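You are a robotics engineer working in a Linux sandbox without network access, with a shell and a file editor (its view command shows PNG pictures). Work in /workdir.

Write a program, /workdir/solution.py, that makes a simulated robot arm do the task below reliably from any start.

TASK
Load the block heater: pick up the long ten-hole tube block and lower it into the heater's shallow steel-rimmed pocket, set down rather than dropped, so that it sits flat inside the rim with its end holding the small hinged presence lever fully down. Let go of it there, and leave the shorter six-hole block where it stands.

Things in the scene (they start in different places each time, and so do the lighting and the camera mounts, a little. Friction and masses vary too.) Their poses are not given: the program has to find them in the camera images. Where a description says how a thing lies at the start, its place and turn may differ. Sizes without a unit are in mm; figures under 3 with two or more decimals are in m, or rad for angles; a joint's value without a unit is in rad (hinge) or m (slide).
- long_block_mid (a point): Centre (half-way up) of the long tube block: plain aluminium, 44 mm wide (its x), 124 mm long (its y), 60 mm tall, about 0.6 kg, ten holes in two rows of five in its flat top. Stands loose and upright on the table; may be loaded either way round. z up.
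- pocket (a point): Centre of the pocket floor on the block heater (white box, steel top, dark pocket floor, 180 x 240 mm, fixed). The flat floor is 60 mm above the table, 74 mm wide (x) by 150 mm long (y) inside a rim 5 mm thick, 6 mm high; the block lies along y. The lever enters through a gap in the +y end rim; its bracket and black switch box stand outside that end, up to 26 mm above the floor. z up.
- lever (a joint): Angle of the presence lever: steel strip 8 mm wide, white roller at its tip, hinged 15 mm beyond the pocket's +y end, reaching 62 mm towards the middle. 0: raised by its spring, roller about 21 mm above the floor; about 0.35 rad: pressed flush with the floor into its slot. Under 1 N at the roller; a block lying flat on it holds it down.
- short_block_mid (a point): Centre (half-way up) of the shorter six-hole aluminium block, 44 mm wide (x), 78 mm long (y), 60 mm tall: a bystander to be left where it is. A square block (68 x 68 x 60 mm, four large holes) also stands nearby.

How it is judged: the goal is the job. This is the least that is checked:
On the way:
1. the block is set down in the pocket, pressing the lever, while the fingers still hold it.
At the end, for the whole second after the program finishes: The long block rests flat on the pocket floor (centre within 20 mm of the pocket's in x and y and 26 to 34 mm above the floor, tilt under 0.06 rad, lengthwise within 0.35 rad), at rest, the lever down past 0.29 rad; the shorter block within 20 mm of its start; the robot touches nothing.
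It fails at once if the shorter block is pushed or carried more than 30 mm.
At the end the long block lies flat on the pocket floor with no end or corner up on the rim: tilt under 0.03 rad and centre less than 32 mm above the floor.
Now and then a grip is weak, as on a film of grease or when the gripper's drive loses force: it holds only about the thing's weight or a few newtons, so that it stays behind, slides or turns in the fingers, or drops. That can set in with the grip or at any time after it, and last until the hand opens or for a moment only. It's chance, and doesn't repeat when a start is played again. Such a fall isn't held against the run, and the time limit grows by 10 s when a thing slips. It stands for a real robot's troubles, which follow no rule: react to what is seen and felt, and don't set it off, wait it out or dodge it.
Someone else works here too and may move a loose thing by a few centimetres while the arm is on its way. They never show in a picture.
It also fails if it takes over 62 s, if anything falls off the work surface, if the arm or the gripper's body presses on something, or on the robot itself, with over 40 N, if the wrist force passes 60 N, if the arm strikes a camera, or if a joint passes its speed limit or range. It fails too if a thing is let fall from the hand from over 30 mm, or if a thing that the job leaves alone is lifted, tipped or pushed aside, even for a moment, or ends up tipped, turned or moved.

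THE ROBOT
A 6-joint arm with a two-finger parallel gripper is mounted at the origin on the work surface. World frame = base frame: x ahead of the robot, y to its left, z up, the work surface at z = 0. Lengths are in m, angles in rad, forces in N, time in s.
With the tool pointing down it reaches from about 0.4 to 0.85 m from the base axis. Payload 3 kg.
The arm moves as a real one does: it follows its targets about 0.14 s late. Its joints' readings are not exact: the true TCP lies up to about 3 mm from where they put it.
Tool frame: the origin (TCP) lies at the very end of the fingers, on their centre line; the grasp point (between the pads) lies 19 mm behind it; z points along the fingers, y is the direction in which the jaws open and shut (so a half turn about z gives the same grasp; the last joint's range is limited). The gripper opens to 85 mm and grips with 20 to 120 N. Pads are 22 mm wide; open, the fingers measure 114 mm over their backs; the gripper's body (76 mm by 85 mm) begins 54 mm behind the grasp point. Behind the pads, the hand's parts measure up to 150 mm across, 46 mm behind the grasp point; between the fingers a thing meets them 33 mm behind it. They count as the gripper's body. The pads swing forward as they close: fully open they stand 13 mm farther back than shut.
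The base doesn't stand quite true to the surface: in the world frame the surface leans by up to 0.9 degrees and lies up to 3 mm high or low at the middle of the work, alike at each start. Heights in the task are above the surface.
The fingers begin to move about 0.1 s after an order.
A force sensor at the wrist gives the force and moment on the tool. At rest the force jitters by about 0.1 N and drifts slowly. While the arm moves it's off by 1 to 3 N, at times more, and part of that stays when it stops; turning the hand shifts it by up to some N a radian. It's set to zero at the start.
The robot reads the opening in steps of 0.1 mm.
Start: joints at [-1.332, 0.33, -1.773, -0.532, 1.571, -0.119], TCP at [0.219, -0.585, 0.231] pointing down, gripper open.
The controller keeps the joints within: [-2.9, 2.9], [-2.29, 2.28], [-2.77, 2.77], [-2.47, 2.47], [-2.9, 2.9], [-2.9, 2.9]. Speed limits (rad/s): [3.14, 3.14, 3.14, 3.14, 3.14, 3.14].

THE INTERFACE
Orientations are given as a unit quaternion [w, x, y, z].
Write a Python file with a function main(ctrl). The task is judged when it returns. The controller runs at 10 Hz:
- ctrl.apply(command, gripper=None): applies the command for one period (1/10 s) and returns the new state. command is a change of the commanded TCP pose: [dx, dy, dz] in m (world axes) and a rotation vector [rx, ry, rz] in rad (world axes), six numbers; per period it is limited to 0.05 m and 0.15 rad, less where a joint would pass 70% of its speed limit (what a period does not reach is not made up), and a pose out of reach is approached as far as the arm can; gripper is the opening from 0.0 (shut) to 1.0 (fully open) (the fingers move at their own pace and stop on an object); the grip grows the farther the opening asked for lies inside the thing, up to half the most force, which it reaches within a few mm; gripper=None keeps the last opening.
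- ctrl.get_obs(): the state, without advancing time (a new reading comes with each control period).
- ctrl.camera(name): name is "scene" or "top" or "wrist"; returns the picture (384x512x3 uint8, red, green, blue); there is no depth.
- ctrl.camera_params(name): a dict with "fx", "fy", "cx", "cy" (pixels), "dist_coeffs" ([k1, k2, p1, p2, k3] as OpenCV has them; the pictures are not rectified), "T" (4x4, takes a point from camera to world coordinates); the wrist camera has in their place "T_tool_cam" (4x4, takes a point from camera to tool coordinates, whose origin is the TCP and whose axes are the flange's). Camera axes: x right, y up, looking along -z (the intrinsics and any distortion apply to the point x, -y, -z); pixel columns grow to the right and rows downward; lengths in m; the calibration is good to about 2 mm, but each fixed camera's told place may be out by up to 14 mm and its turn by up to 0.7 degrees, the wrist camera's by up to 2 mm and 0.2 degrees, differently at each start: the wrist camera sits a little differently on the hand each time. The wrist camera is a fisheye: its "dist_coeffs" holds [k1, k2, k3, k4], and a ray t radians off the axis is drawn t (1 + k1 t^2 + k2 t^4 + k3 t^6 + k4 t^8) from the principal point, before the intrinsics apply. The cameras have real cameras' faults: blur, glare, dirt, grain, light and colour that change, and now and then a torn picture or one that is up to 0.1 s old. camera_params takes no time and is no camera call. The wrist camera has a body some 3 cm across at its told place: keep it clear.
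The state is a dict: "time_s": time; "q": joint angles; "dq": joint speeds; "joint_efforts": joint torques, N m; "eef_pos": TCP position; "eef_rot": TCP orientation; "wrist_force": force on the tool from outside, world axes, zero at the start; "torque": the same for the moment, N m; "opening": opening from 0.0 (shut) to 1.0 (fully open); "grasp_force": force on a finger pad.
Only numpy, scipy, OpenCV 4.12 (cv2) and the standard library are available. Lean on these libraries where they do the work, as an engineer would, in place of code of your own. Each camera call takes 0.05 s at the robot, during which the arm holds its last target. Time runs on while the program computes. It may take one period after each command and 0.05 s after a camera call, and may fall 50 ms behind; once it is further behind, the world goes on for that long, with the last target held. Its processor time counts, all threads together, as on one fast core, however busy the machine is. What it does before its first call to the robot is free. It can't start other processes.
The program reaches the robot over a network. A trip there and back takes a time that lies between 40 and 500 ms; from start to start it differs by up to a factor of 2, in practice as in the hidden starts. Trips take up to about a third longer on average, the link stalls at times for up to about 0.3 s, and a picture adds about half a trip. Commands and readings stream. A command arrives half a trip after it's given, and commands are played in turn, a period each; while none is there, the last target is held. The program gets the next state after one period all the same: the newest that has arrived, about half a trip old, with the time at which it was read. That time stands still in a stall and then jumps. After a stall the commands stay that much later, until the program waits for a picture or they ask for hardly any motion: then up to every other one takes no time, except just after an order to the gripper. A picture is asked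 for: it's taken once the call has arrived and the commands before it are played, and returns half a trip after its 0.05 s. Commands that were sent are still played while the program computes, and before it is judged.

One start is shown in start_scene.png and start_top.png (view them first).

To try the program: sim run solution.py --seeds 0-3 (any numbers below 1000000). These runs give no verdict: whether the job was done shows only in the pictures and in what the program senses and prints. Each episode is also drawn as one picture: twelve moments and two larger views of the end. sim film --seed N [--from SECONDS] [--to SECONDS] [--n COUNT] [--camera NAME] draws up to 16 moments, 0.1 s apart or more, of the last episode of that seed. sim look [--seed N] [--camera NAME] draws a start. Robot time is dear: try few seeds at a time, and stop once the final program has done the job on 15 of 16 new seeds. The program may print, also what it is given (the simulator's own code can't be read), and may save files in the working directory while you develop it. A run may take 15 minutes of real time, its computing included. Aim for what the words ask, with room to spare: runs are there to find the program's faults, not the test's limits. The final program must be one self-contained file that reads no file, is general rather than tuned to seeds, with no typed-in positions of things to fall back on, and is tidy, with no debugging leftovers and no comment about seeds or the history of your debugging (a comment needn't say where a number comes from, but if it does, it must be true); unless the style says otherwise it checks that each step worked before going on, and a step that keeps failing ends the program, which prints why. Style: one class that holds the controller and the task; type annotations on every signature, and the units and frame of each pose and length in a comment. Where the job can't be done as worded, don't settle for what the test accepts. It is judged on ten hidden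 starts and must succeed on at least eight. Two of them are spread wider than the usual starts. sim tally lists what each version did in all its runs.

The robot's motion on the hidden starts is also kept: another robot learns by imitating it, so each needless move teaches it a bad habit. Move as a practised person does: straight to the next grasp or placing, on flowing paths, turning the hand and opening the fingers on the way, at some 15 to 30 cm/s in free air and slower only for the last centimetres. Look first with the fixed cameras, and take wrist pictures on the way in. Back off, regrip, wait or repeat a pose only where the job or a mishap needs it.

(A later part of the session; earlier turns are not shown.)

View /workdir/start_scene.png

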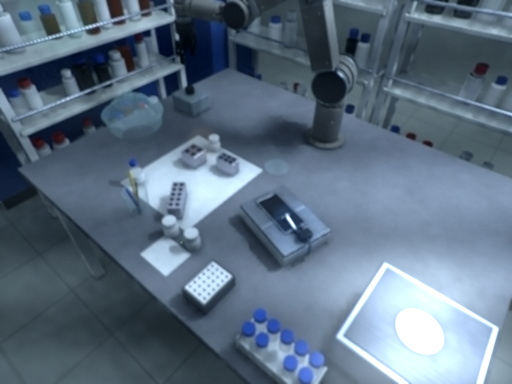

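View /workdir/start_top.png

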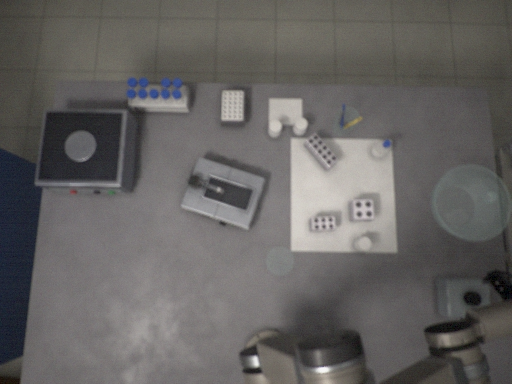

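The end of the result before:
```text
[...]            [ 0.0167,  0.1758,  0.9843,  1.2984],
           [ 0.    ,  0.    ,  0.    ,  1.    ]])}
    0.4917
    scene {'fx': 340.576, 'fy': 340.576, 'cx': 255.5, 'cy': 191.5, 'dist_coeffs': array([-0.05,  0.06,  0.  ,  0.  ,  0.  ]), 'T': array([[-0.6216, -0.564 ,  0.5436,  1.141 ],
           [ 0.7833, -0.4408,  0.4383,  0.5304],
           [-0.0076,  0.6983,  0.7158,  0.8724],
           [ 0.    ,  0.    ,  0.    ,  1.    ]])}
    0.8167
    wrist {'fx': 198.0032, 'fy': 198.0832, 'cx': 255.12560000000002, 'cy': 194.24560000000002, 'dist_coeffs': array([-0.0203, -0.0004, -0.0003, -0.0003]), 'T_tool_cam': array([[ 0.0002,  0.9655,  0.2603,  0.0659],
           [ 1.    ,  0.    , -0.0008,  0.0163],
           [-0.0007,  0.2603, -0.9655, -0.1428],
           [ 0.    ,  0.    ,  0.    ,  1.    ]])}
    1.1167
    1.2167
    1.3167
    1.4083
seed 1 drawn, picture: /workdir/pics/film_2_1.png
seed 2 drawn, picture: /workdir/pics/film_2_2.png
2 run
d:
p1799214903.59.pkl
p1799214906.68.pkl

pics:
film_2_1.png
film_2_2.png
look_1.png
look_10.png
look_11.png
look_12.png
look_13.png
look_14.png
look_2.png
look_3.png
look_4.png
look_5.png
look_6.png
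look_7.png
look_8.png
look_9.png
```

```bash
cd /workdir; cat > geo.py <<'E'
import numpy as np, cv2
from scipy.spatial.transform import Rotation as R
def project(p,T,P,fish=False):
    c=(np.asarray(P,float)-T[:3,3])@T[:3,:3]*[1,-1,-1]
    k=p['dist_coeffs']
    if fish:
        r=np.hypot(c[...,0],c[...,1])+1e-12; t=np.arctan2(r,c[...,2]); t2=t*t
        s=t*(1+t2*(k[0]+t2*(k[1]+t2*(k[2]+t2*k[3]))))/r
        x,y=c[...,0]*s,c[...,1]*s
    else:
        a,b=c[...,0]/c[...,2],c[...,1]/c[...,2]; r2=a*a+b*b
        s=1+r2*(k[0]+r2*(k[1]+r2*k[4]))
        x=a*s+2*k[2]*a*b+k[3]*(r2+2*a*a); y=b*s+k[2]*(r2+2*b*b)+2*k[3]*a*b
    return np.stack([p['fx']*x+p['cx'],p['fy']*y+p['cy']],-1)
def ortho(img,p,T,z,x0,x1,y0,y1,res,fish=False):
    X,Y=np.meshgrid(np.arange(x1,x0,-res),np.arange(y1,y0,-res),indexing='ij')
    uv=project(p,T,np.stack([X,Y,X*0+z],-1),fish).astype(np.float32)
    return cv2.remap(img,uv[...,0],uv[...,1],cv2.INTER_CUBIC)
def tool(o):
    T=np.eye(4);T[:3,:3]=R.from_quat(o['eef_rot'],scalar_first=True).as_matrix();T[:3,3]=o['eef_pos'];return T
E
python3 -c "
from geo import *
import pickle,glob
rows=[]
for f in sorted(glob.glob('d/p*.pkl')):
    D=pickle.load(open(f,'rb'))
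    rows.append(np.hstack([ortho(D[n][1][0],D[n][0],D[n][0]['T'],.06,.3,.85,-.45,.4,.001) for n in ('top','scene')]))
cv2.imwrite('m.png',np.vstack(rows)[...,::-1])"
```

View /workdir/m.png

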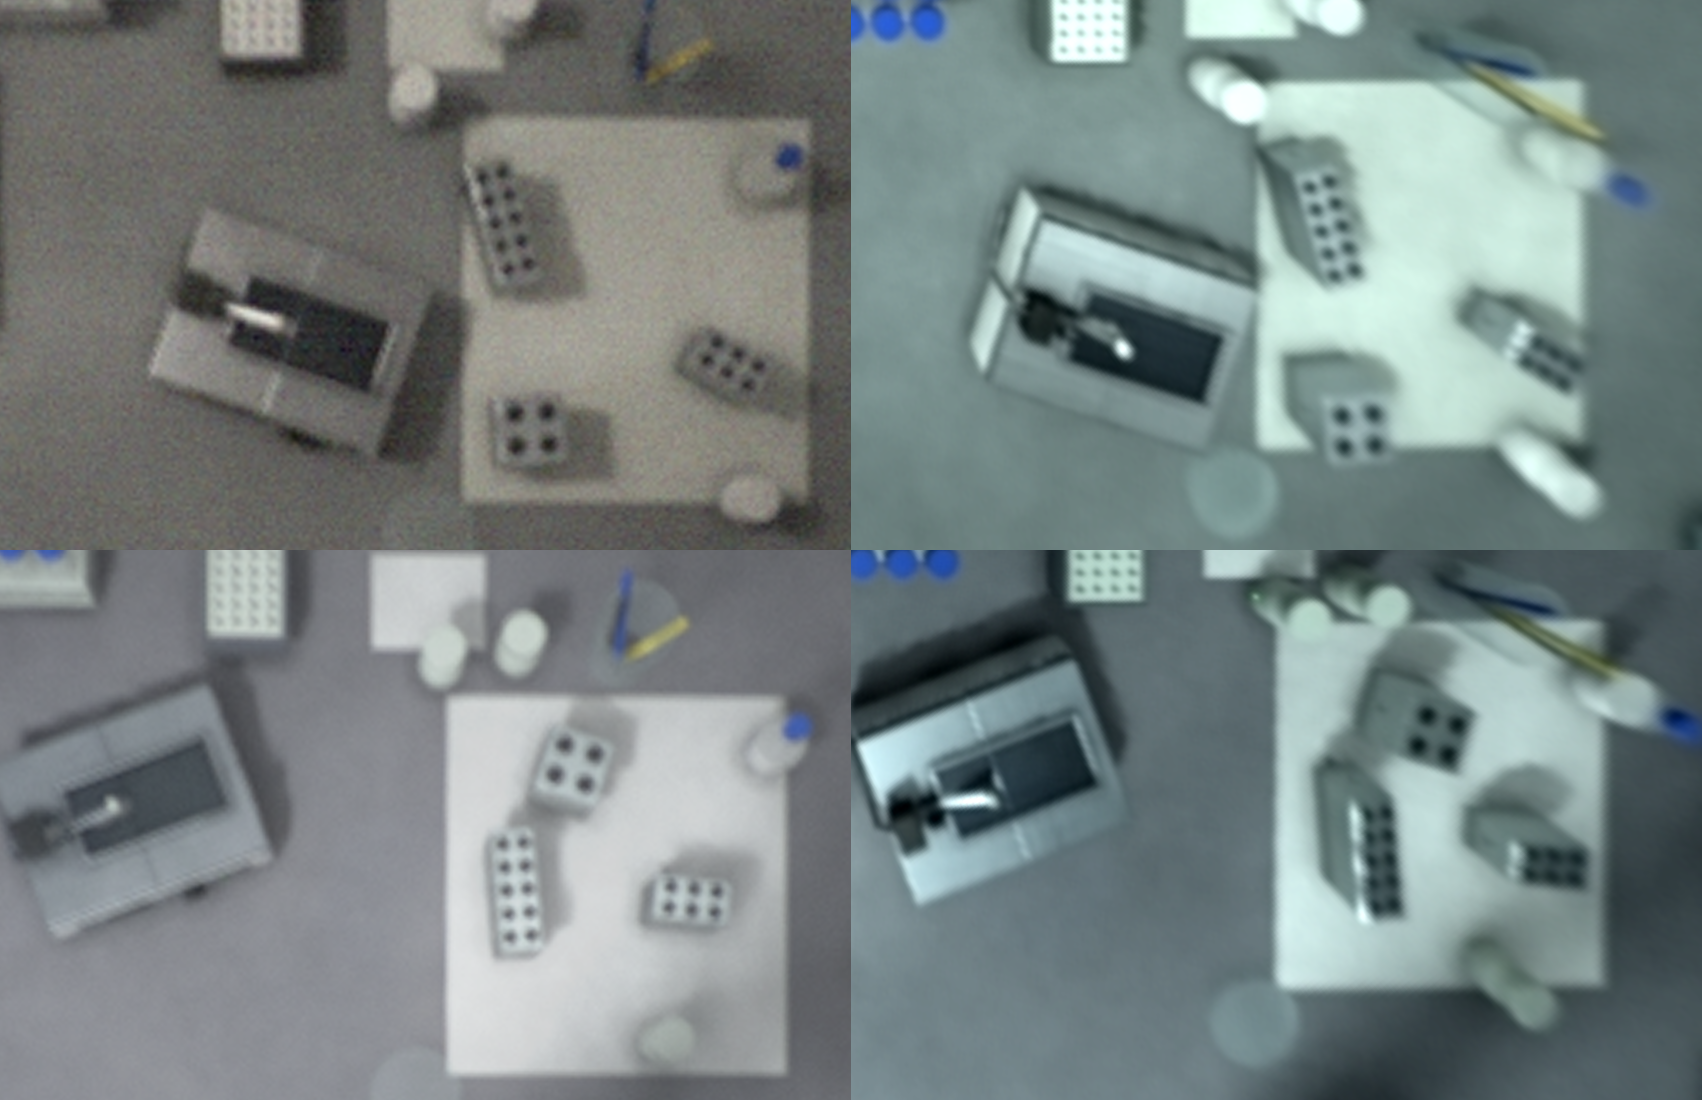

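```bash
cd /workdir; cat > coarse.py <<'E'
from geo import *
import time
HOLES=np.array([(x,y) for x in(-.01,.01) for y in np.arange(-2,3)*.023])
def rot(a): return np.array([[np.cos(a),-np.sin(a)],[np.sin(a),np.cos(a)]])
def plan(img,p,T,z,lo,hi,res,fish=False):
    X,Y=np.meshgrid(np.arange(lo[0],hi[0],res),np.arange(lo[1],hi[1],res))
    uv=project(p,T,np.stack([X,Y,X*0+z],-1),fish).astype(np.float32)
    g=np.log(cv2.cvtColor(img,cv2.COLOR_RGB2GRAY).astype(np.float32)+12)
    return cv2.remap(g,uv[...,0],uv[...,1],cv2.INTER_LINEAR,borderMode=cv2.BORDER_REPLICATE)
def block(g,lo,res):
    b=lambda s:cv2.GaussianBlur(g,(0,0),s/res)
    d=b(.006)-b(.003)
    m=int(.075/res);P=np.pad(d,m);H,W=d.shape
    def at(q):
        i,j=np.round(q/res).astype(int)+m;return P[j:j+H,i:i+W]
    best=[]
    for a in np.arange(0,np.pi,np.pi/36):
        Rm=rot(a)
        S=[]
        for h in HOLES:
            S.append(at(Rm@h)-np.maximum(at(Rm@(h+[0,.0115])),at(Rm@(h-[0,.0115]))))
        S=np.array(S); s=S.mean(0)-S.std(0)
        j,i=np.unravel_index(s.argmax(),s.shape);best.append((s[j,i],lo[0]+i*res,lo[1]+j*res,a))
    best.sort(reverse=True)
    oth=[q for q in best if np.hypot(q[1]-best[0][1],q[2]-best[0][2])>.06]
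    return best[0],oth[0]
def heater(g,lo,res):
    n=int(.13/res);X,Y=np.meshgrid(*[np.arange(-n,n+1)*res]*2);best=[]
    for a in np.arange(-np.pi,np.pi,np.pi/30):
        x=np.cos(a)*X+np.sin(a)*Y;y=-np.sin(a)*X+np.cos(a)*Y
        mask=((abs(x)<.08)&(abs(y)<.11)).astype(np.float32)
        t=1-((abs(x)<.037)&(abs(y)<.075)&~((abs(x)<.006)&(y>.025))|((abs(x)<.018)&(y>.09))).astype(np.float32)
        t=cv2.GaussianBlur(t,(0,0),.003/res)
        s=cv2.matchTemplate(g,t,cv2.TM_CCOEFF_NORMED,mask=mask); s=np.nan_to_num(s,posinf=0)
        j,i=np.unravel_index(s.argmax(),s.shape);best.append((s[j,i],lo[0]+(i+n)*res,lo[1]+(j+n)*res,a))
    best.sort(reverse=True)
    oth=[q for q in best if np.hypot(q[1]-best[0][1],q[2]-best[0][2])>.06 or np.cos(q[3]-best[0][3])<0]
    return best[0],oth[0]
if __name__=='__main__':
    import pickle,glob
    np.set_printoptions(precision=3,suppress=True)
    Ds=[pickle.load(open(f,'rb')) for f in sorted(glob.glob('d/p*.pkl'))]
    L=[(cv2.imread(f)[...,::-1].copy(),Ds[0]['top'][0]) for f in [f'pics/look_{i}.png' for i in [1,2,3,4,5,6,9,10,11,12,13,14]]+['start_top.png']]
    L+=[(D['scene'][1][0],D['scene'][0]) for D in Ds]+[(cv2.imread('start_scene.png')[...,::-1].copy(),Ds[0]['scene'][0])]
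    out=[]
    for img,p in L:
        t=time.time();lo=(.25,-.55);hi=(.9,.5)
        b=block(plan(img,p,p['T'],.06,lo,hi,.0025),lo,.0025);t1=time.time()
        h=heater(plan(img,p,p['T'],.06,lo,hi,.005),lo,.005)
        print(np.array(b[0]),np.array(b[1]),np.array(h[0]),np.array(h[1]),round(t1-t,2),round(time.time()-t1,2))
E
python3 coarse.py
```

```text
[ 0.18   0.538 -0.14   1.658] [ 0.059  0.532 -0.32   0.   ] [0.874 0.615 0.24  0.419] [ 0.761  0.615  0.24  -2.723] 0.63 2.02
[ 0.164  0.63  -0.105  1.833] [ 0.049  0.485 -0.333  2.618] [ 0.869  0.515  0.09  -0.314] [0.723 0.515 0.09  2.827] 0.41 2.19
[ 0.141  0.61  -0.343  0.96 ] [ 0.022  0.643 -0.173  0.   ] [0.843 0.6   0.105 0.105] [ 0.741  0.595  0.105 -3.037] 0.49 2.0
[ 0.213  0.497 -0.113  1.047] [ 0.031  0.542 -0.348  0.   ] [ 0.908  0.555  0.13  -0.314] [0.818 0.555 0.13  2.827] 0.38 2.4
[ 0.111  0.682 -0.155  1.571] [ 0.039  0.463 -0.175  0.   ] [ 0.906  0.5    0.175 -0.209] [0.782 0.5   0.175 2.932] 0.66 2.99
[ 0.174  0.59  -0.075  0.436] [0.018 0.625 0.338 0.   ] [ 0.944  0.62   0.245 -0.105] [0.827 0.62  0.245 3.037] 0.69 2.64
[ 0.173  0.508 -0.295  1.222] [ 0.04   0.635 -0.198  0.087] [ 0.83   0.605  0.11  -0.209] [ 0.771  0.46  -0.295 -1.676] 0.46 2.02
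[ 0.203  0.68  -0.035  0.873] [ 0.003  0.49  -0.355  1.134] [0.915 0.5   0.25  0.209] [ 0.78   0.495  0.25  -2.932] 0.45 2.04
[ 0.137  0.435 -0.123  2.182] [ 0.019  0.57  -0.188  2.443] [0.879 0.46  0.255 0.209] [ 0.764  0.46   0.255 -2.932] 0.39 2.16
[ 0.191  0.568 -0.15   2.967] [ 0.074  0.573 -0.31   0.087] [ 0.875  0.615  0.125 -0.314] [0.775 0.61  0.115 2.827] 0.44 2.6
[ 0.123  0.49  -0.385  2.269] [ 0.023  0.42  -0.125  2.967] [ 0.848  0.54   0.12  -0.314] [0.701 0.54  0.12  2.827] 0.55 2.36
[ 0.202  0.407 -0.245  1.309] [ 0.031  0.47  -0.38   2.88 ] [ 0.952  0.56   0.25  -0.209] [0.832 0.56  0.245 2.932] 0.35 1.97
[ 0.158  0.69  -0.2    2.269] [ 0.073  0.432 -0.2    0.087] [ 0.897  0.53   0.125 -0.314] [0.802 0.53  0.12  2.827] 0.42 1.85
[ 0.19   0.623 -0.08   1.833] [0.02  0.858 0.18  2.443] [ 0.867  0.5    0.1   -0.314] [0.725 0.5   0.1   2.827] 0.51 2.09
[ 0.123  0.54  -0.13   1.658] [0.038 0.853 0.127 0.785] [0.741 0.62  0.23  0.314] [ 0.69   0.725  0.325 -2.827] 0.36 1.97
[ 0.143  0.695 -0.168  2.269] [0.022 0.845 0.125 0.698] [ 0.842  0.545  0.145 -0.314] [0.693 0.69  0.185 2.827] 0.44 1.98
```

```bash
cd /workdir; (cat geo.py; sed -n '2,/^if __name__/p' coarse.py | head -n -1; cat <<'E'
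import pickle
def main(ctrl):
    np.set_printoptions(precision=4,suppress=True)
    log=[];pics=[]
    o=ctrl.get_obs();st={'p':o['eef_pos'].copy(),'R':R.from_quat(o['eef_rot'],scalar_first=True)}
    pw=ctrl.camera_params('wrist')
    def step(p,Rr,g=None):
        o=ctrl.apply(np.r_[p-st['p'],(Rr*st['R'].inv()).as_rotvec()],g);st['p']=p.copy();st['R']=Rr;log.append((p.copy(),g,o));return o
    def down(y): return R.from_euler('xz',[np.pi,y])
    def go(p,y,g=None,v=.25):
        p=np.array(p);p0=st['p'].copy();R0=st['R'];rv=(down(y)*R0.inv()).as_rotvec()
        n=int(max(np.linalg.norm(p-p0)/v,np.linalg.norm(rv)/.9,.4)*15)
        for i in range(1,n+1):
            s=i/n;s=s*s*(3-2*s);step(p0+s*(p-p0),R.from_rotvec(rv*s)*R0,g)
    def wait(n,g=None):
        for i in range(n):step(st['p'],st['R'],g)
    def pic(tag):
        wait(2);im=ctrl.camera('wrist');o=ctrl.get_obs();pics.append((tag,im,o));return im,tool(o)@pw['T_tool_cam']
    p=ctrl.camera_params('top');img=ctrl.camera('top');lo=(.3,-.5);hi=(.8,.45)
    b=block(plan(img,p,p['T'],.06,lo,hi,.0025),lo,.0025)[0];h=heater(plan(img,p,p['T'],.06,lo,hi,.008),lo,.008)[0]
    print(b,h)
    y=(b[3]+np.pi/2+1.4)%np.pi-1.4
    go([b[1],b[2],.2],y,.85);pic('hi')
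    go([b[1],b[2],.12],y);im,T=pic('mid')
    lo=(b[1]-.12,b[2]-.12);hi=(b[1]+.12,b[2]+.12)
    b=block(plan(im,pw,T,.06,lo,hi,.001,True),lo,.001)[0];print(b)
    y=(b[3]+np.pi/2-y+np.pi/2)%np.pi-np.pi/2+y
    go([b[1],b[2],.085],y);pic('low')
    go([b[1],b[2],.022],y,v=.1);pic('at');wait(10,0.);pic('grip')
    go([b[1],b[2],.13],y);pic('lift')
    hy=h[3]+np.pi/2
    go([h[1],h[2]-.12,.13],hy);pic('near')
    go([h[1],h[2]-.06,.13],hy);pic('near2')
    go([h[1],h[2],.13],hy);pic('over')
    go([h[1],h[2],.13],hy-1.5);pic('over90')
    go([h[1],h[2],.13],hy-3.1);pic('over180')
    go([b[1],b[2],.13],y);go([b[1],b[2],.027],y);wait(5);f0=log[-1][2]['wrist_force'][2]
    for i in range(40):
        o=step(st['p']-[0,0,.0003],st['R'])
        if o['wrist_force'][2]-f0>15:break
    wait(5);wait(8,.85);go([b[1],b[2],.1],y)
    pickle.dump((log,pics,pw,b,h),open('/workdir/d/ex1.pkl','wb'))
E
) > ex1.py; sim run ex1.py --seeds 1; python3 -c "
import pickle,cv2,numpy as np
np.set_printoptions(precision=4,suppress=True,linewidth=200)
log,pics,pw,b,h=pickle.load(open('d/ex1.pkl','rb'))
I=[p[1] for p in pics];I+=[I[0]*0]*(12-len(I))
cv2.imwrite('m.png',np.vstack([np.hstack(I[i:i+3]) for i in (0,3,6,9)])[...,::-1])
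for i,(p,g,o) in enumerate(log):
  if i%4==0 or i>len(log)-55 or g==0: print(i,round(o['time_s'],2),p,g,o['eef_pos'],o['wrist_force'].round(1),o['torque'].round(2),round(o['opening'],3),round(o['grasp_force'],1))
"
```

View /workdir/m.png

```text
seed 1: ran (34.09 s, 0.69 s of it while the program computed)
  peaks (forces smoothed over 0.04 s; joint_speed as a share of its limit): {'wrist_N': 30.24, 'joint_speed': 0.37}
  printed:
    (np.float32(0.16735193), np.float64(0.51), np.float64(-0.1175), np.float64(1.658062789394613)) (np.float32(0.84083784), np.float64(0.604), np.float64(0.26), np.float64(0.4188790204786441))
    (np.float32(0.44308078), np.float64(0.523), np.float64(-0.13349999999999998), np.float64(1.658062789394613))
seed 1 drawn, picture: /workdir/pics/film_3_1.png
1 run
0 0.97 [ 0.2197 -0.5839  0.2306] 0.85 [ 0.2189 -0.5852  0.2307] [-0.   0.1  0. ] [ 0. -0.  0.] 1.001 0.0
4 1.38 [ 0.2369 -0.5562  0.2288] 0.85 [ 0.2189 -0.5852  0.2312] [ 0.6 -0.6  1. ] [-0.07 -0.05  0.  ] 0.854 0.0
8 1.79 [ 0.272  -0.4998  0.2251] 0.85 [ 0.2352 -0.5587  0.2295] [-0.9  0.7  0.4] [-0.01  0.01 -0.01] 0.85 0.0
12 2.2 [ 0.3188 -0.4246  0.2202] 0.85 [ 0.2699 -0.5038  0.226 ] [ 0.9  0.8 -1. ] [-0.02  0.   -0.  ] 0.85 0.0
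16 2.59 [ 0.3711 -0.3407  0.2147] 0.85 [ 0.315  -0.4317  0.2214] [ 0.4  1.4 -0. ] [-0. -0.  0.] 0.85 0.0
20 2.98 [ 0.4225 -0.258   0.2092] 0.85 [ 0.3648 -0.3516  0.2161] [-0.3  0.5 -0.3] [0.01 0.   0.01] 0.85 0.0
24 3.39 [ 0.467  -0.1866  0.2045] 0.85 [ 0.4172 -0.2673  0.2108] [ 0.9  0.3 -0.3] [-0.01 -0.02  0.03] 0.85 0.0
28 3.78 [ 0.4982 -0.1364  0.2012] 0.85 [ 0.4586 -0.1939  0.2059] [ 0.9  2.2 -0.2] [0.03 0.   0.02] 0.85 0.0
32 4.18 [ 0.51   -0.1175  0.2   ] 0.85 [ 0.4928 -0.1415  0.2026] [0.4 1.3 0. ] [ 0.02 -0.01  0.03] 0.85 0.0
36 5.09 [ 0.51   -0.1175  0.1793] None [ 0.5099 -0.1179  0.2005] [0.3 1.4 0.2] [-0.   -0.    0.02] 0.85 0.0
40 5.47 [ 0.51   -0.1175  0.12  ] None [ 0.5138 -0.1194  0.1845] [0.5 1.4 0.5] [0.01 0.   0.03] 0.85 0.0
44 6.47 [ 0.5134 -0.1216  0.1109] None [ 0.5102 -0.1179  0.1208] [ 0.4  1.6 -0. ] [0.01 0.   0.01] 0.85 0.0
48 6.87 [ 0.523  -0.1335  0.085 ] None [ 0.5109 -0.1182  0.1093] [-0.1  2.4 -0.8] [0.03 0.05 0.03] 0.85 0.0
52 7.73 [ 0.523  -0.1335  0.077 ] None [ 0.523  -0.1336  0.0856] [0.3 1.6 0.2] [0.   0.01 0.02] 0.85 0.0
56 8.15 [ 0.523  -0.1335  0.0383] None [ 0.5243 -0.1341  0.0797] [0.7 1.3 0.5] [0.02 0.01 0.03] 0.85 0.0
60 8.55 [ 0.523  -0.1335  0.022 ] None [ 0.5265 -0.135   0.0455] [0.2 1.9 0.1] [ 0.02 -0.01  0.03] 0.85 0.0
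62 9.22 [ 0.523  -0.1335  0.022 ] 0.0 [ 0.5232 -0.1337  0.0227] [0.6 1.4 0.2] [ 0.01 -0.01  0.03] 0.85 0.0
63 9.3 [ 0.523  -0.1335  0.022 ] 0.0 [ 0.5232 -0.1337  0.0227] [0.5 1.5 0.2] [ 0.01 -0.    0.03] 0.85 0.0
64 9.4 [ 0.523  -0.1335  0.022 ] 0.0 [ 0.5231 -0.1336  0.0226] [0.5 1.5 0. ] [ 0.01 -0.02  0.02] 0.85 0.0
65 9.54 [ 0.523  -0.1335  0.022 ] 0.0 [ 0.5231 -0.1336  0.0226] [ 0.5  1.5 -0.1] [ 0.   -0.01  0.02] 0.809 0.0
66 9.64 [ 0.523  -0.1335  0.022 ] 0.0 [ 0.5231 -0.1336  0.0226] [0.5 1.5 0.1] [ 0.   -0.01  0.03] 0.641 0.0
67 9.75 [ 0.523  -0.1335  0.022 ] 0.0 [ 0.5234 -0.134   0.023 ] [-0.4  1.4  4.2] [0.2  0.21 0.05] 0.506 60.7
68 9.85 [ 0.523  -0.1335  0.022 ] 0.0 [ 0.5234 -0.134   0.023 ] [-1.   1.1  5.3] [0.15 0.32 0.05] 0.506 61.0
69 9.93 [ 0.523  -0.1335  0.022 ] 0.0 [ 0.5234 -0.134   0.023 ] [-0.9  1.2  5.3] [0.16 0.3  0.06] 0.506 61.0
70 10.03 [ 0.523  -0.1335  0.022 ] 0.0 [ 0.5234 -0.134   0.023 ] [-0.9  1.2  5.3] [0.16 0.3  0.06] 0.506 61.0
71 10.12 [ 0.523  -0.1335  0.022 ] 0.0 [ 0.5234 -0.134   0.023 ] [-0.9  1.2  5.4] [0.16 0.31 0.05] 0.506 61.0
72 10.23 [ 0.523  -0.1335  0.022 ] None [ 0.5234 -0.134   0.023 ] [-0.9  1.1  5.3] [0.16 0.31 0.07] 0.506 61.0
76 11.12 [ 0.523  -0.1335  0.076 ] None [ 0.5234 -0.134   0.023 ] [-0.9  1.1  5.3] [0.15 0.31 0.07] 0.506 61.0
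80 11.54 [ 0.523  -0.1335  0.13  ] None [ 0.5213 -0.1331  0.0641] [-0.   0.8 -6.2] [-0.01 -0.05  0.03] 0.505 61.8
84 12.43 [ 0.5251 -0.1263  0.13  ] None [ 0.5227 -0.1337  0.1301] [ 0.4  1.3 -6.3] [ 0.01 -0.01  0.02] 0.505 61.8
88 12.85 [ 0.5335 -0.098   0.13  ] None [ 0.5241 -0.1307  0.1308] [ 0.5  1.4 -6.5] [-0.04  0.02  0.03] 0.505 61.9
92 13.21 [ 0.5464 -0.0546  0.13  ] None [ 0.5319 -0.1059  0.1326] [ 0.8  1.7 -5.6] [-0.01  0.03  0.03] 0.505 61.8
96 13.64 [ 0.5615 -0.0034  0.13  ] None [ 0.5457 -0.0623  0.1353] [ 0.4  1.8 -7.1] [0.01 0.02 0.02] 0.505 61.8
100 14.06 [0.577  0.0488 0.13  ] None [ 0.5615 -0.0098  0.1355] [-0.2  1.7 -6.4] [0.01 0.01 0.05] 0.505 61.8
104 14.42 [0.5906 0.0948 0.13  ] None [0.5754 0.0372 0.1356] [-1.   2.2 -7. ] [0.02 0.01 0.04] 0.505 61.8
108 14.85 [0.6003 0.1275 0.13  ] None [0.5906 0.0884 0.1358] [-1.   2.4 -5.5] [0.03 0.01 0.03] 0.505 61.8
112 15.26 [0.604 0.14  0.13 ] None [0.6009 0.1234 0.1359] [-1.3  2.6 -6.8] [0.03 0.01 0.03] 0.505 61.8
116 16.09 [0.604  0.1556 0.13  ] None [0.604  0.1396 0.1307] [-1.7  1.8 -6.5] [ 0.02 -0.    0.01] 0.505 61.8
120 16.53 [0.604 0.2   0.13 ] None [0.6041 0.1539 0.1306] [-1.8  1.3 -6.8] [-0.08  0.01  0.01] 0.505 61.9
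124 17.4 [0.604  0.2156 0.13  ] None [0.604  0.1996 0.1306] [-1.4  1.9 -6.4] [0.03 0.   0.02] 0.505 61.8
128 17.81 [0.604 0.26  0.13 ] None [0.6042 0.2139 0.1305] [-1.4  1.1 -6.7] [-0.06  0.    0.02] 0.505 61.9
132 18.68 [0.604 0.26  0.13 ] None [0.604  0.2597 0.1306] [-1.3  1.7 -6.5] [0.02 0.   0.02] 0.505 61.8
136 19.07 [0.604 0.26  0.13 ] None [0.604  0.2598 0.1306] [-1.4  1.5 -6.7] [0.   0.   0.03] 0.505 61.9
140 19.47 [0.604 0.26  0.13 ] None [0.604  0.2598 0.1306] [-1.4  1.7 -6.5] [ 0.   -0.01  0.03] 0.505 61.9
144 19.86 [0.604 0.26  0.13 ] None [0.604  0.2598 0.1306] [-0.9  1.8 -6.9] [0.01 0.   0.01] 0.505 61.9
148 20.26 [0.604 0.26  0.13 ] None [0.604  0.2599 0.1306] [ 0.   2.5 -6.6] [0.   0.01 0.03] 0.505 62.0
152 20.67 [0.604 0.26  0.13 ] None [0.604  0.2598 0.1306] [-0.4  2.  -6.3] [ 0.   -0.01  0.02] 0.505 62.0
156 21.07 [0.604 0.26  0.13 ] None [0.604  0.2598 0.1306] [-0.1  1.4 -6.3] [0.02 0.   0.02] 0.505 61.9
160 21.98 [0.604 0.26  0.13 ] None [0.6036 0.2606 0.1306] [ 0.2  2.  -6.5] [0.   0.01 0.04] 0.505 62.0
164 22.37 [0.604 0.26  0.13 ] None [0.6041 0.2604 0.131 ] [ 0.   1.9 -6.4] [ 0.   -0.    0.02] 0.505 61.9
168 22.78 [0.604 0.26  0.13 ] None [0.6041 0.2604 0.131 ] [ 0.5  1.8 -6.1] [0.02 0.01 0.03] 0.505 61.9
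172 23.18 [0.604 0.26  0.13 ] None [0.6041 0.2604 0.131 ] [ 1.2  1.2 -6.6] [0.02 0.   0.02] 0.505 61.9
176 23.58 [0.604 0.26  0.13 ] None [0.6042 0.2602 0.131 ] [-0.1  0.8 -6.2] [0.   0.   0.03] 0.505 61.9
180 23.98 [0.604 0.26  0.13 ] None [0.6042 0.2602 0.131 ] [ 0.8  1.3 -6.2] [ 0.02 -0.    0.  ] 0.505 61.9
184 24.36 [0.604 0.26  0.13 ] None [0.6042 0.2601 0.131 ] [ 0.2 -0.1 -6.8] [0.03 0.01 0.  ] 0.505 61.9
188 25.27 [0.6005 0.2431 0.13  ] None [0.6043 0.2599 0.131 ] [ 0.2  0.2 -6.2] [ 0.01  0.   -0.  ] 0.505 61.9
192 25.68 [0.5873 0.1791 0.13  ] None [0.5983 0.2466 0.1252] [ 1.   0.6 -6.8] [ 0.08 -0.06  0.  ] 0.505 61.9
196 26.08 [0.5686 0.0878 0.13  ] None [0.5865 0.1858 0.1256] [ 2.1  1.3 -6.3] [ 0.06 -0.03  0.01] 0.505 61.9
200 26.48 [ 0.5486 -0.009   0.13  ] None [0.5686 0.0962 0.1259] [ 0.3  1.6 -7.6] [ 0.04 -0.02  0.  ] 0.505 61.9
204 26.8 [ 0.5321 -0.0894  0.13  ] None [0.5532 0.0193 0.1262] [-0.2  0.4 -6. ] [-0.   -0.03  0.03] 0.505 61.8
207 27.18 [ 0.5246 -0.1258  0.13  ] None [ 0.5388 -0.0502  0.1263] [ 1.1  4.8 -6.5] [ 0.4  -0.08  0.02] 0.505 62.1
208 27.28 [ 0.5234 -0.1315  0.13  ] None [ 0.5357 -0.0659  0.1263] [ 0.   1.6 -6.4] [ 0.06 -0.03  0.03] 0.505 62.1
209 27.38 [ 0.523  -0.1335  0.13  ] None [ 0.5324 -0.0822  0.1263] [ 0.4  1.8 -5.7] [-0.   -0.02  0.02] 0.505 62.1
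210 27.48 [ 0.523  -0.1335  0.1224] None [ 0.5295 -0.0962  0.1263] [ 0.   1.2 -6.9] [-0.03 -0.    0.01] 0.505 62.0
211 27.59 [ 0.523  -0.1335  0.1033] None [ 0.5264 -0.1112  0.1263] [ 0.9  1.3 -6.5] [-0.04 -0.01  0.02] 0.505 62.0
212 27.68 [ 0.523  -0.1335  0.0785] None [ 0.5245 -0.1201  0.1263] [ 0.7  0.7 -5.8] [-0.04 -0.02  0.02] 0.505 62.0
213 27.78 [ 0.523  -0.1335  0.0537] None [ 0.5229 -0.1267  0.1263] [ 0.1  1.2 -6.3] [-0.03 -0.01  0.02] 0.505 62.0
214 27.84 [ 0.523  -0.1335  0.0346] None [ 0.5225 -0.1293  0.1266] [-0.2  1.6 -7.4] [0.01 0.08 0.04] 0.505 62.0
215 27.98 [ 0.523  -0.1335  0.027 ] None [ 0.5244 -0.1332  0.1258] [ 0.6  1.  -4. ] [-0.02 -0.03  0.02] 0.505 62.0
216 28.07 [ 0.523  -0.1335  0.027 ] None [ 0.5246 -0.1338  0.1113] [ 0.9  1.8 -5.1] [0.01 0.02 0.02] 0.505 62.0
217 28.18 [ 0.523  -0.1335  0.027 ] None [ 0.5248 -0.1341  0.0879] [-0.2  1.9 -5.8] [ 0.02 -0.01  0.03] 0.505 62.0
218 28.28 [ 0.523  -0.1335  0.027 ] None [ 0.5248 -0.1342  0.0647] [ 0.7  0.6 -6.8] [0.03 0.02 0.04] 0.505 62.0
219 28.35 [ 0.523  -0.1335  0.027 ] None [ 0.5246 -0.1341  0.0511] [ 1.3  1.1 -8.2] [ 0.02 -0.    0.03] 0.505 62.0
220 28.47 [ 0.523  -0.1335  0.027 ] None [ 0.5241 -0.1339  0.036 ] [ 1.2  1.4 -7.4] [0.04 0.01 0.02] 0.505 62.0
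221 28.59 [ 0.523  -0.1335  0.0267] None [ 0.5236 -0.134   0.0305] [ 0.5  1.5 -6.6] [0.03 0.01 0.03] 0.505 62.0
222 28.68 [ 0.523  -0.1335  0.0264] None [ 0.5234 -0.1341  0.0291] [ 0.5  1.7 -6.7] [ 0.01 -0.    0.02] 0.505 62.0
223 28.77 [ 0.523  -0.1335  0.0261] None [ 0.5232 -0.1342  0.0285] [ 0.6  1.4 -6.5] [ 0.01 -0.    0.02] 0.505 62.0
224 28.88 [ 0.523  -0.1335  0.0258] None [ 0.5231 -0.1341  0.0281] [ 0.7  1.4 -6.3] [0.02 0.01 0.03] 0.505 62.0
225 28.98 [ 0.523  -0.1335  0.0255] None [ 0.5231 -0.1339  0.0276] [ 0.7  1.6 -6.5] [0.02 0.01 0.02] 0.505 62.0
226 29.08 [ 0.523  -0.1335  0.0252] None [ 0.523  -0.1339  0.0273] [ 0.8  1.6 -6.5] [0.02 0.   0.02] 0.505 62.0
227 29.18 [ 0.523  -0.1335  0.0249] None [ 0.5229 -0.1339  0.0269] [ 0.6  1.8 -6.5] [ 0.02 -0.    0.03] 0.505 62.0
228 29.28 [ 0.523  -0.1335  0.0246] None [ 0.5229 -0.1339  0.0265] [ 0.6  1.7 -6.5] [ 0.02 -0.01  0.03] 0.505 62.0
229 29.36 [ 0.523  -0.1335  0.0243] None [ 0.523  -0.1336  0.0263] [ 0.6  1.6 -6.4] [ 0.02 -0.02  0.03] 0.505 62.0
230 29.48 [ 0.523  -0.1335  0.024 ] None [ 0.5229 -0.1336  0.0259] [ 0.4  1.6 -6.4] [0.01 0.01 0.03] 0.505 62.0
231 29.58 [ 0.523  -0.1335  0.0237] None [ 0.5229 -0.1336  0.0255] [ 0.7  1.5 -6.3] [ 0.01 -0.    0.03] 0.505 62.0
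232 29.68 [ 0.523  -0.1335  0.0234] None [ 0.5228 -0.1336  0.0252] [ 0.7  1.6 -6.4] [0.03 0.   0.03] 0.505 62.0
233 29.78 [ 0.523  -0.1335  0.0231] None [ 0.5228 -0.1336  0.0248] [ 0.4  1.5 -6.4] [ 0.01 -0.01  0.03] 0.505 62.0
234 29.88 [ 0.523  -0.1335  0.0228] None [ 0.5228 -0.1336  0.0245] [ 0.5  1.5 -6.4] [0.04 0.01 0.02] 0.505 62.0
235 29.98 [ 0.523  -0.1335  0.0225] None [ 0.5227 -0.1335  0.0242] [ 0.6  1.5 -6.5] [0.01 0.   0.02] 0.505 62.0
236 30.08 [ 0.523  -0.1335  0.0222] None [ 0.5227 -0.1335  0.0239] [ 0.4  1.4 -6.3] [0.01 0.   0.02] 0.505 62.0
237 30.15 [ 0.523  -0.1335  0.0219] None [ 0.5227 -0.1335  0.0237] [ 0.3  1.5 -6.2] [ 0.01 -0.02  0.03] 0.505 62.0
238 30.29 [ 0.523  -0.1335  0.0216] None [ 0.5226 -0.1335  0.0232] [ 0.5  1.5 -6.3] [ 0.01 -0.    0.02] 0.505 62.0
239 30.38 [ 0.523  -0.1335  0.0213] None [ 0.5227 -0.1335  0.023 ] [-0.3  2.  -2.4] [0.16 0.08 0.05] 0.505 62.4
240 30.49 [ 0.523  -0.1335  0.021 ] None [ 0.5229 -0.1336  0.023 ] [-1.6  2.6  4.2] [0.39 0.41 0.08] 0.505 63.3
241 30.57 [ 0.523  -0.1335  0.0207] None [ 0.523  -0.1336  0.023 ] [-2.6  2.8  9.5] [0.57 0.66 0.08] 0.505 63.9
242 30.68 [ 0.523  -0.1335  0.0207] None [ 0.5231 -0.1337  0.023 ] [-3.8  3.3 14.2] [0.73 0.89 0.11] 0.505 64.5
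243 30.78 [ 0.523  -0.1335  0.0207] None [ 0.5233 -0.1338  0.023 ] [-5.1  3.6 19.4] [0.91 1.16 0.12] 0.505 65.1
244 30.88 [ 0.523  -0.1335  0.0207] None [ 0.5235 -0.1338  0.023 ] [-5.9  3.8 23.6] [1.02 1.38 0.12] 0.506 65.7
245 30.99 [ 0.523  -0.1335  0.0207] None [ 0.5236 -0.1339  0.023 ] [-6.6  3.8 27.8] [1.15 1.6  0.14] 0.506 66.2
246 31.07 [ 0.523  -0.1335  0.0207] None [ 0.5237 -0.1339  0.023 ] [-6.8  4.1 28.7] [1.19 1.65 0.14] 0.506 66.3
247 31.18 [ 0.523  -0.1335  0.0207] 0.85 [ 0.5237 -0.1339  0.0229] [-6.9  4.1 28.9] [1.21 1.66 0.14] 0.506 66.3
248 31.29 [ 0.523  -0.1335  0.0207] 0.85 [ 0.5237 -0.1339  0.023 ] [-7.2  4.1 29.2] [1.22 1.7  0.13] 0.506 66.3
249 31.38 [ 0.523  -0.1335  0.0207] 0.85 [ 0.5237 -0.1339  0.023 ] [-7.2  4.  29.1] [1.21 1.73 0.14] 0.506 66.3
250 31.48 [ 0.523  -0.1335  0.0207] 0.85 [ 0.5237 -0.1339  0.023 ] [-7.3  4.3 29.2] [1.23 1.72 0.14] 0.506 66.3
251 31.59 [ 0.523  -0.1335  0.0207] 0.85 [ 0.5232 -0.1338  0.022 ] [0.3 1.6 0.2] [-0.   -0.01  0.02] 0.66 0.0
252 31.68 [ 0.523  -0.1335  0.0207] 0.85 [ 0.5231 -0.1337  0.0218] [0.3 1.6 0.1] [0.01 0.01 0.03] 0.813 0.0
253 31.78 [ 0.523  -0.1335  0.0207] 0.85 [ 0.523  -0.1337  0.0217] [0.3 1.7 0.2] [ 0.01 -0.01  0.02] 0.85 0.0
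254 31.88 [ 0.523  -0.1335  0.0207] 0.85 [ 0.5231 -0.1337  0.0216] [0.2 1.6 0.1] [ 0.01 -0.01  0.03] 0.85 0.0
255 31.98 [ 0.523  -0.1335  0.0266] None [ 0.5231 -0.1337  0.0217] [0.3 1.7 0.1] [0.01 0.01 0.03] 0.85 0.0
256 32.06 [ 0.523  -0.1335  0.0413] None [ 0.5231 -0.1337  0.0216] [0.2 1.6 0.1] [0.   0.   0.03] 0.85 0.0
257 32.17 [ 0.523  -0.1335  0.0603] None [ 0.5228 -0.1336  0.0213] [0.3 1.6 0.3] [0.01 0.   0.03] 0.85 0.0
258 32.29 [ 0.523  -0.1335  0.0794] None [ 0.5221 -0.1333  0.0206] [0.6 1.4 0.6] [ 0.02 -0.02  0.01] 0.85 0.0
259 32.38 [ 0.523  -0.1335  0.0941] None [ 0.5212 -0.1329  0.0222] [ 0.5  1.9 -1.6] [0.   0.   0.02] 0.85 0.0
260 32.48 [ 0.523  -0.1335  0.1   ] None [ 0.5223 -0.1334  0.0341] [-0.3  1.7 -1. ] [ 0.01 -0.02  0.03] 0.85 0.0
```

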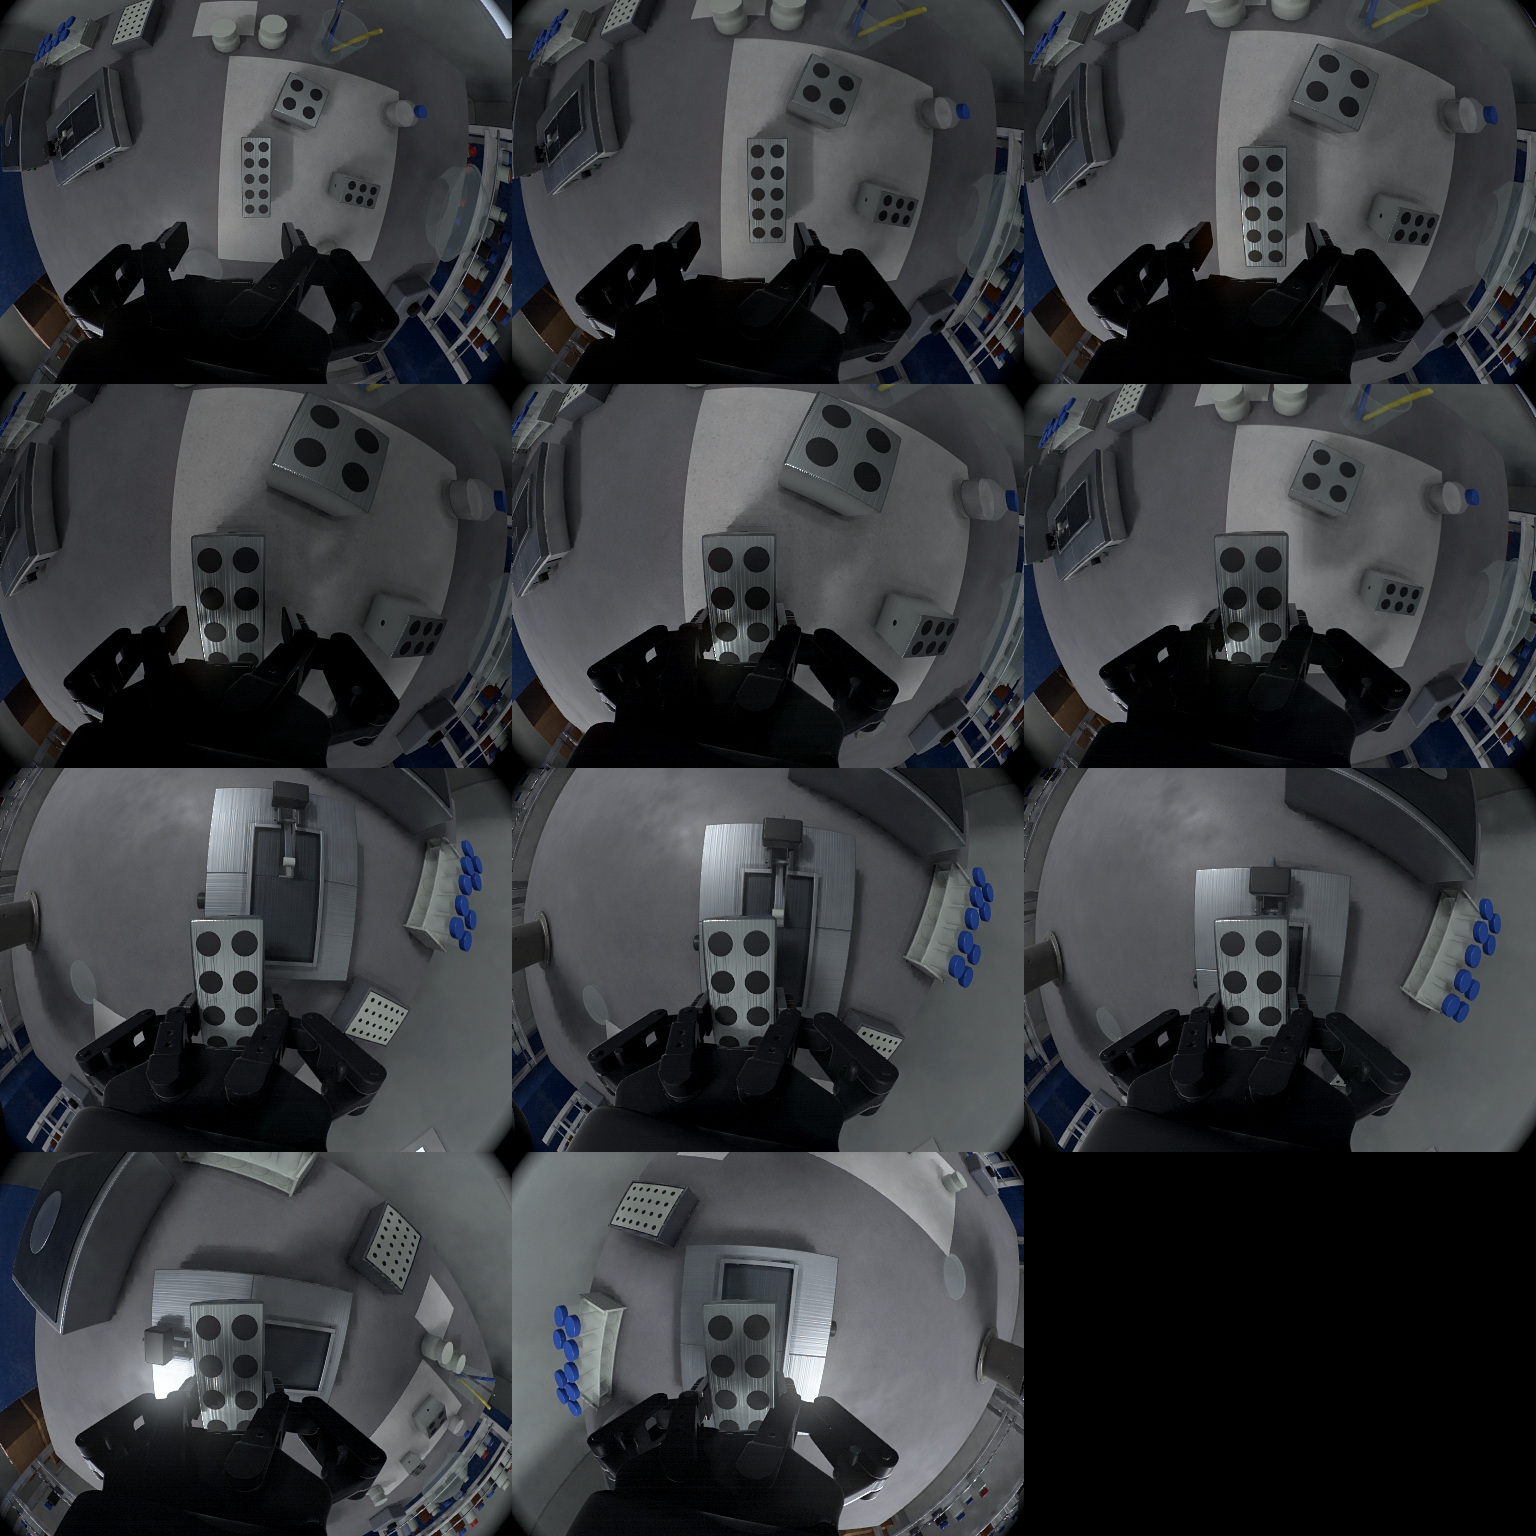

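```bash
cd /workdir; mkdir -p looks; for s in $(seq 13 60); do f=$(sim look --seed $s --camera top | awk '{print $2}'); mv $f looks/t$s.png; done; i=1; for n in 1 2 3 4 5 6 9 10 11 12 13 14; do cp pics/look_$n.png looks/t$i.png; i=$((i+1)); done
python3 -c "
from geo import *
import pickle,glob
p=pickle.load(open(sorted(glob.glob('d/p*.pkl'))[0],'rb'))['top'][0]
I=[]
for s in range(13,61):
    o=ortho(cv2.imread(f'looks/t{s}.png'),p,p['T'],.06,.3,.8,-.5,.05,.002); o=cv2.normalize(o,None,0,255,cv2.NORM_MINMAX);cv2.putText(o,str(s),(2,14),0,.5,(0,0,255));I.append(o)
cv2.imwrite('m.png',np.vstack([np.hstack(I[i:i+7]) for i in range(0,42,7)]))"
```

View /workdir/m.png

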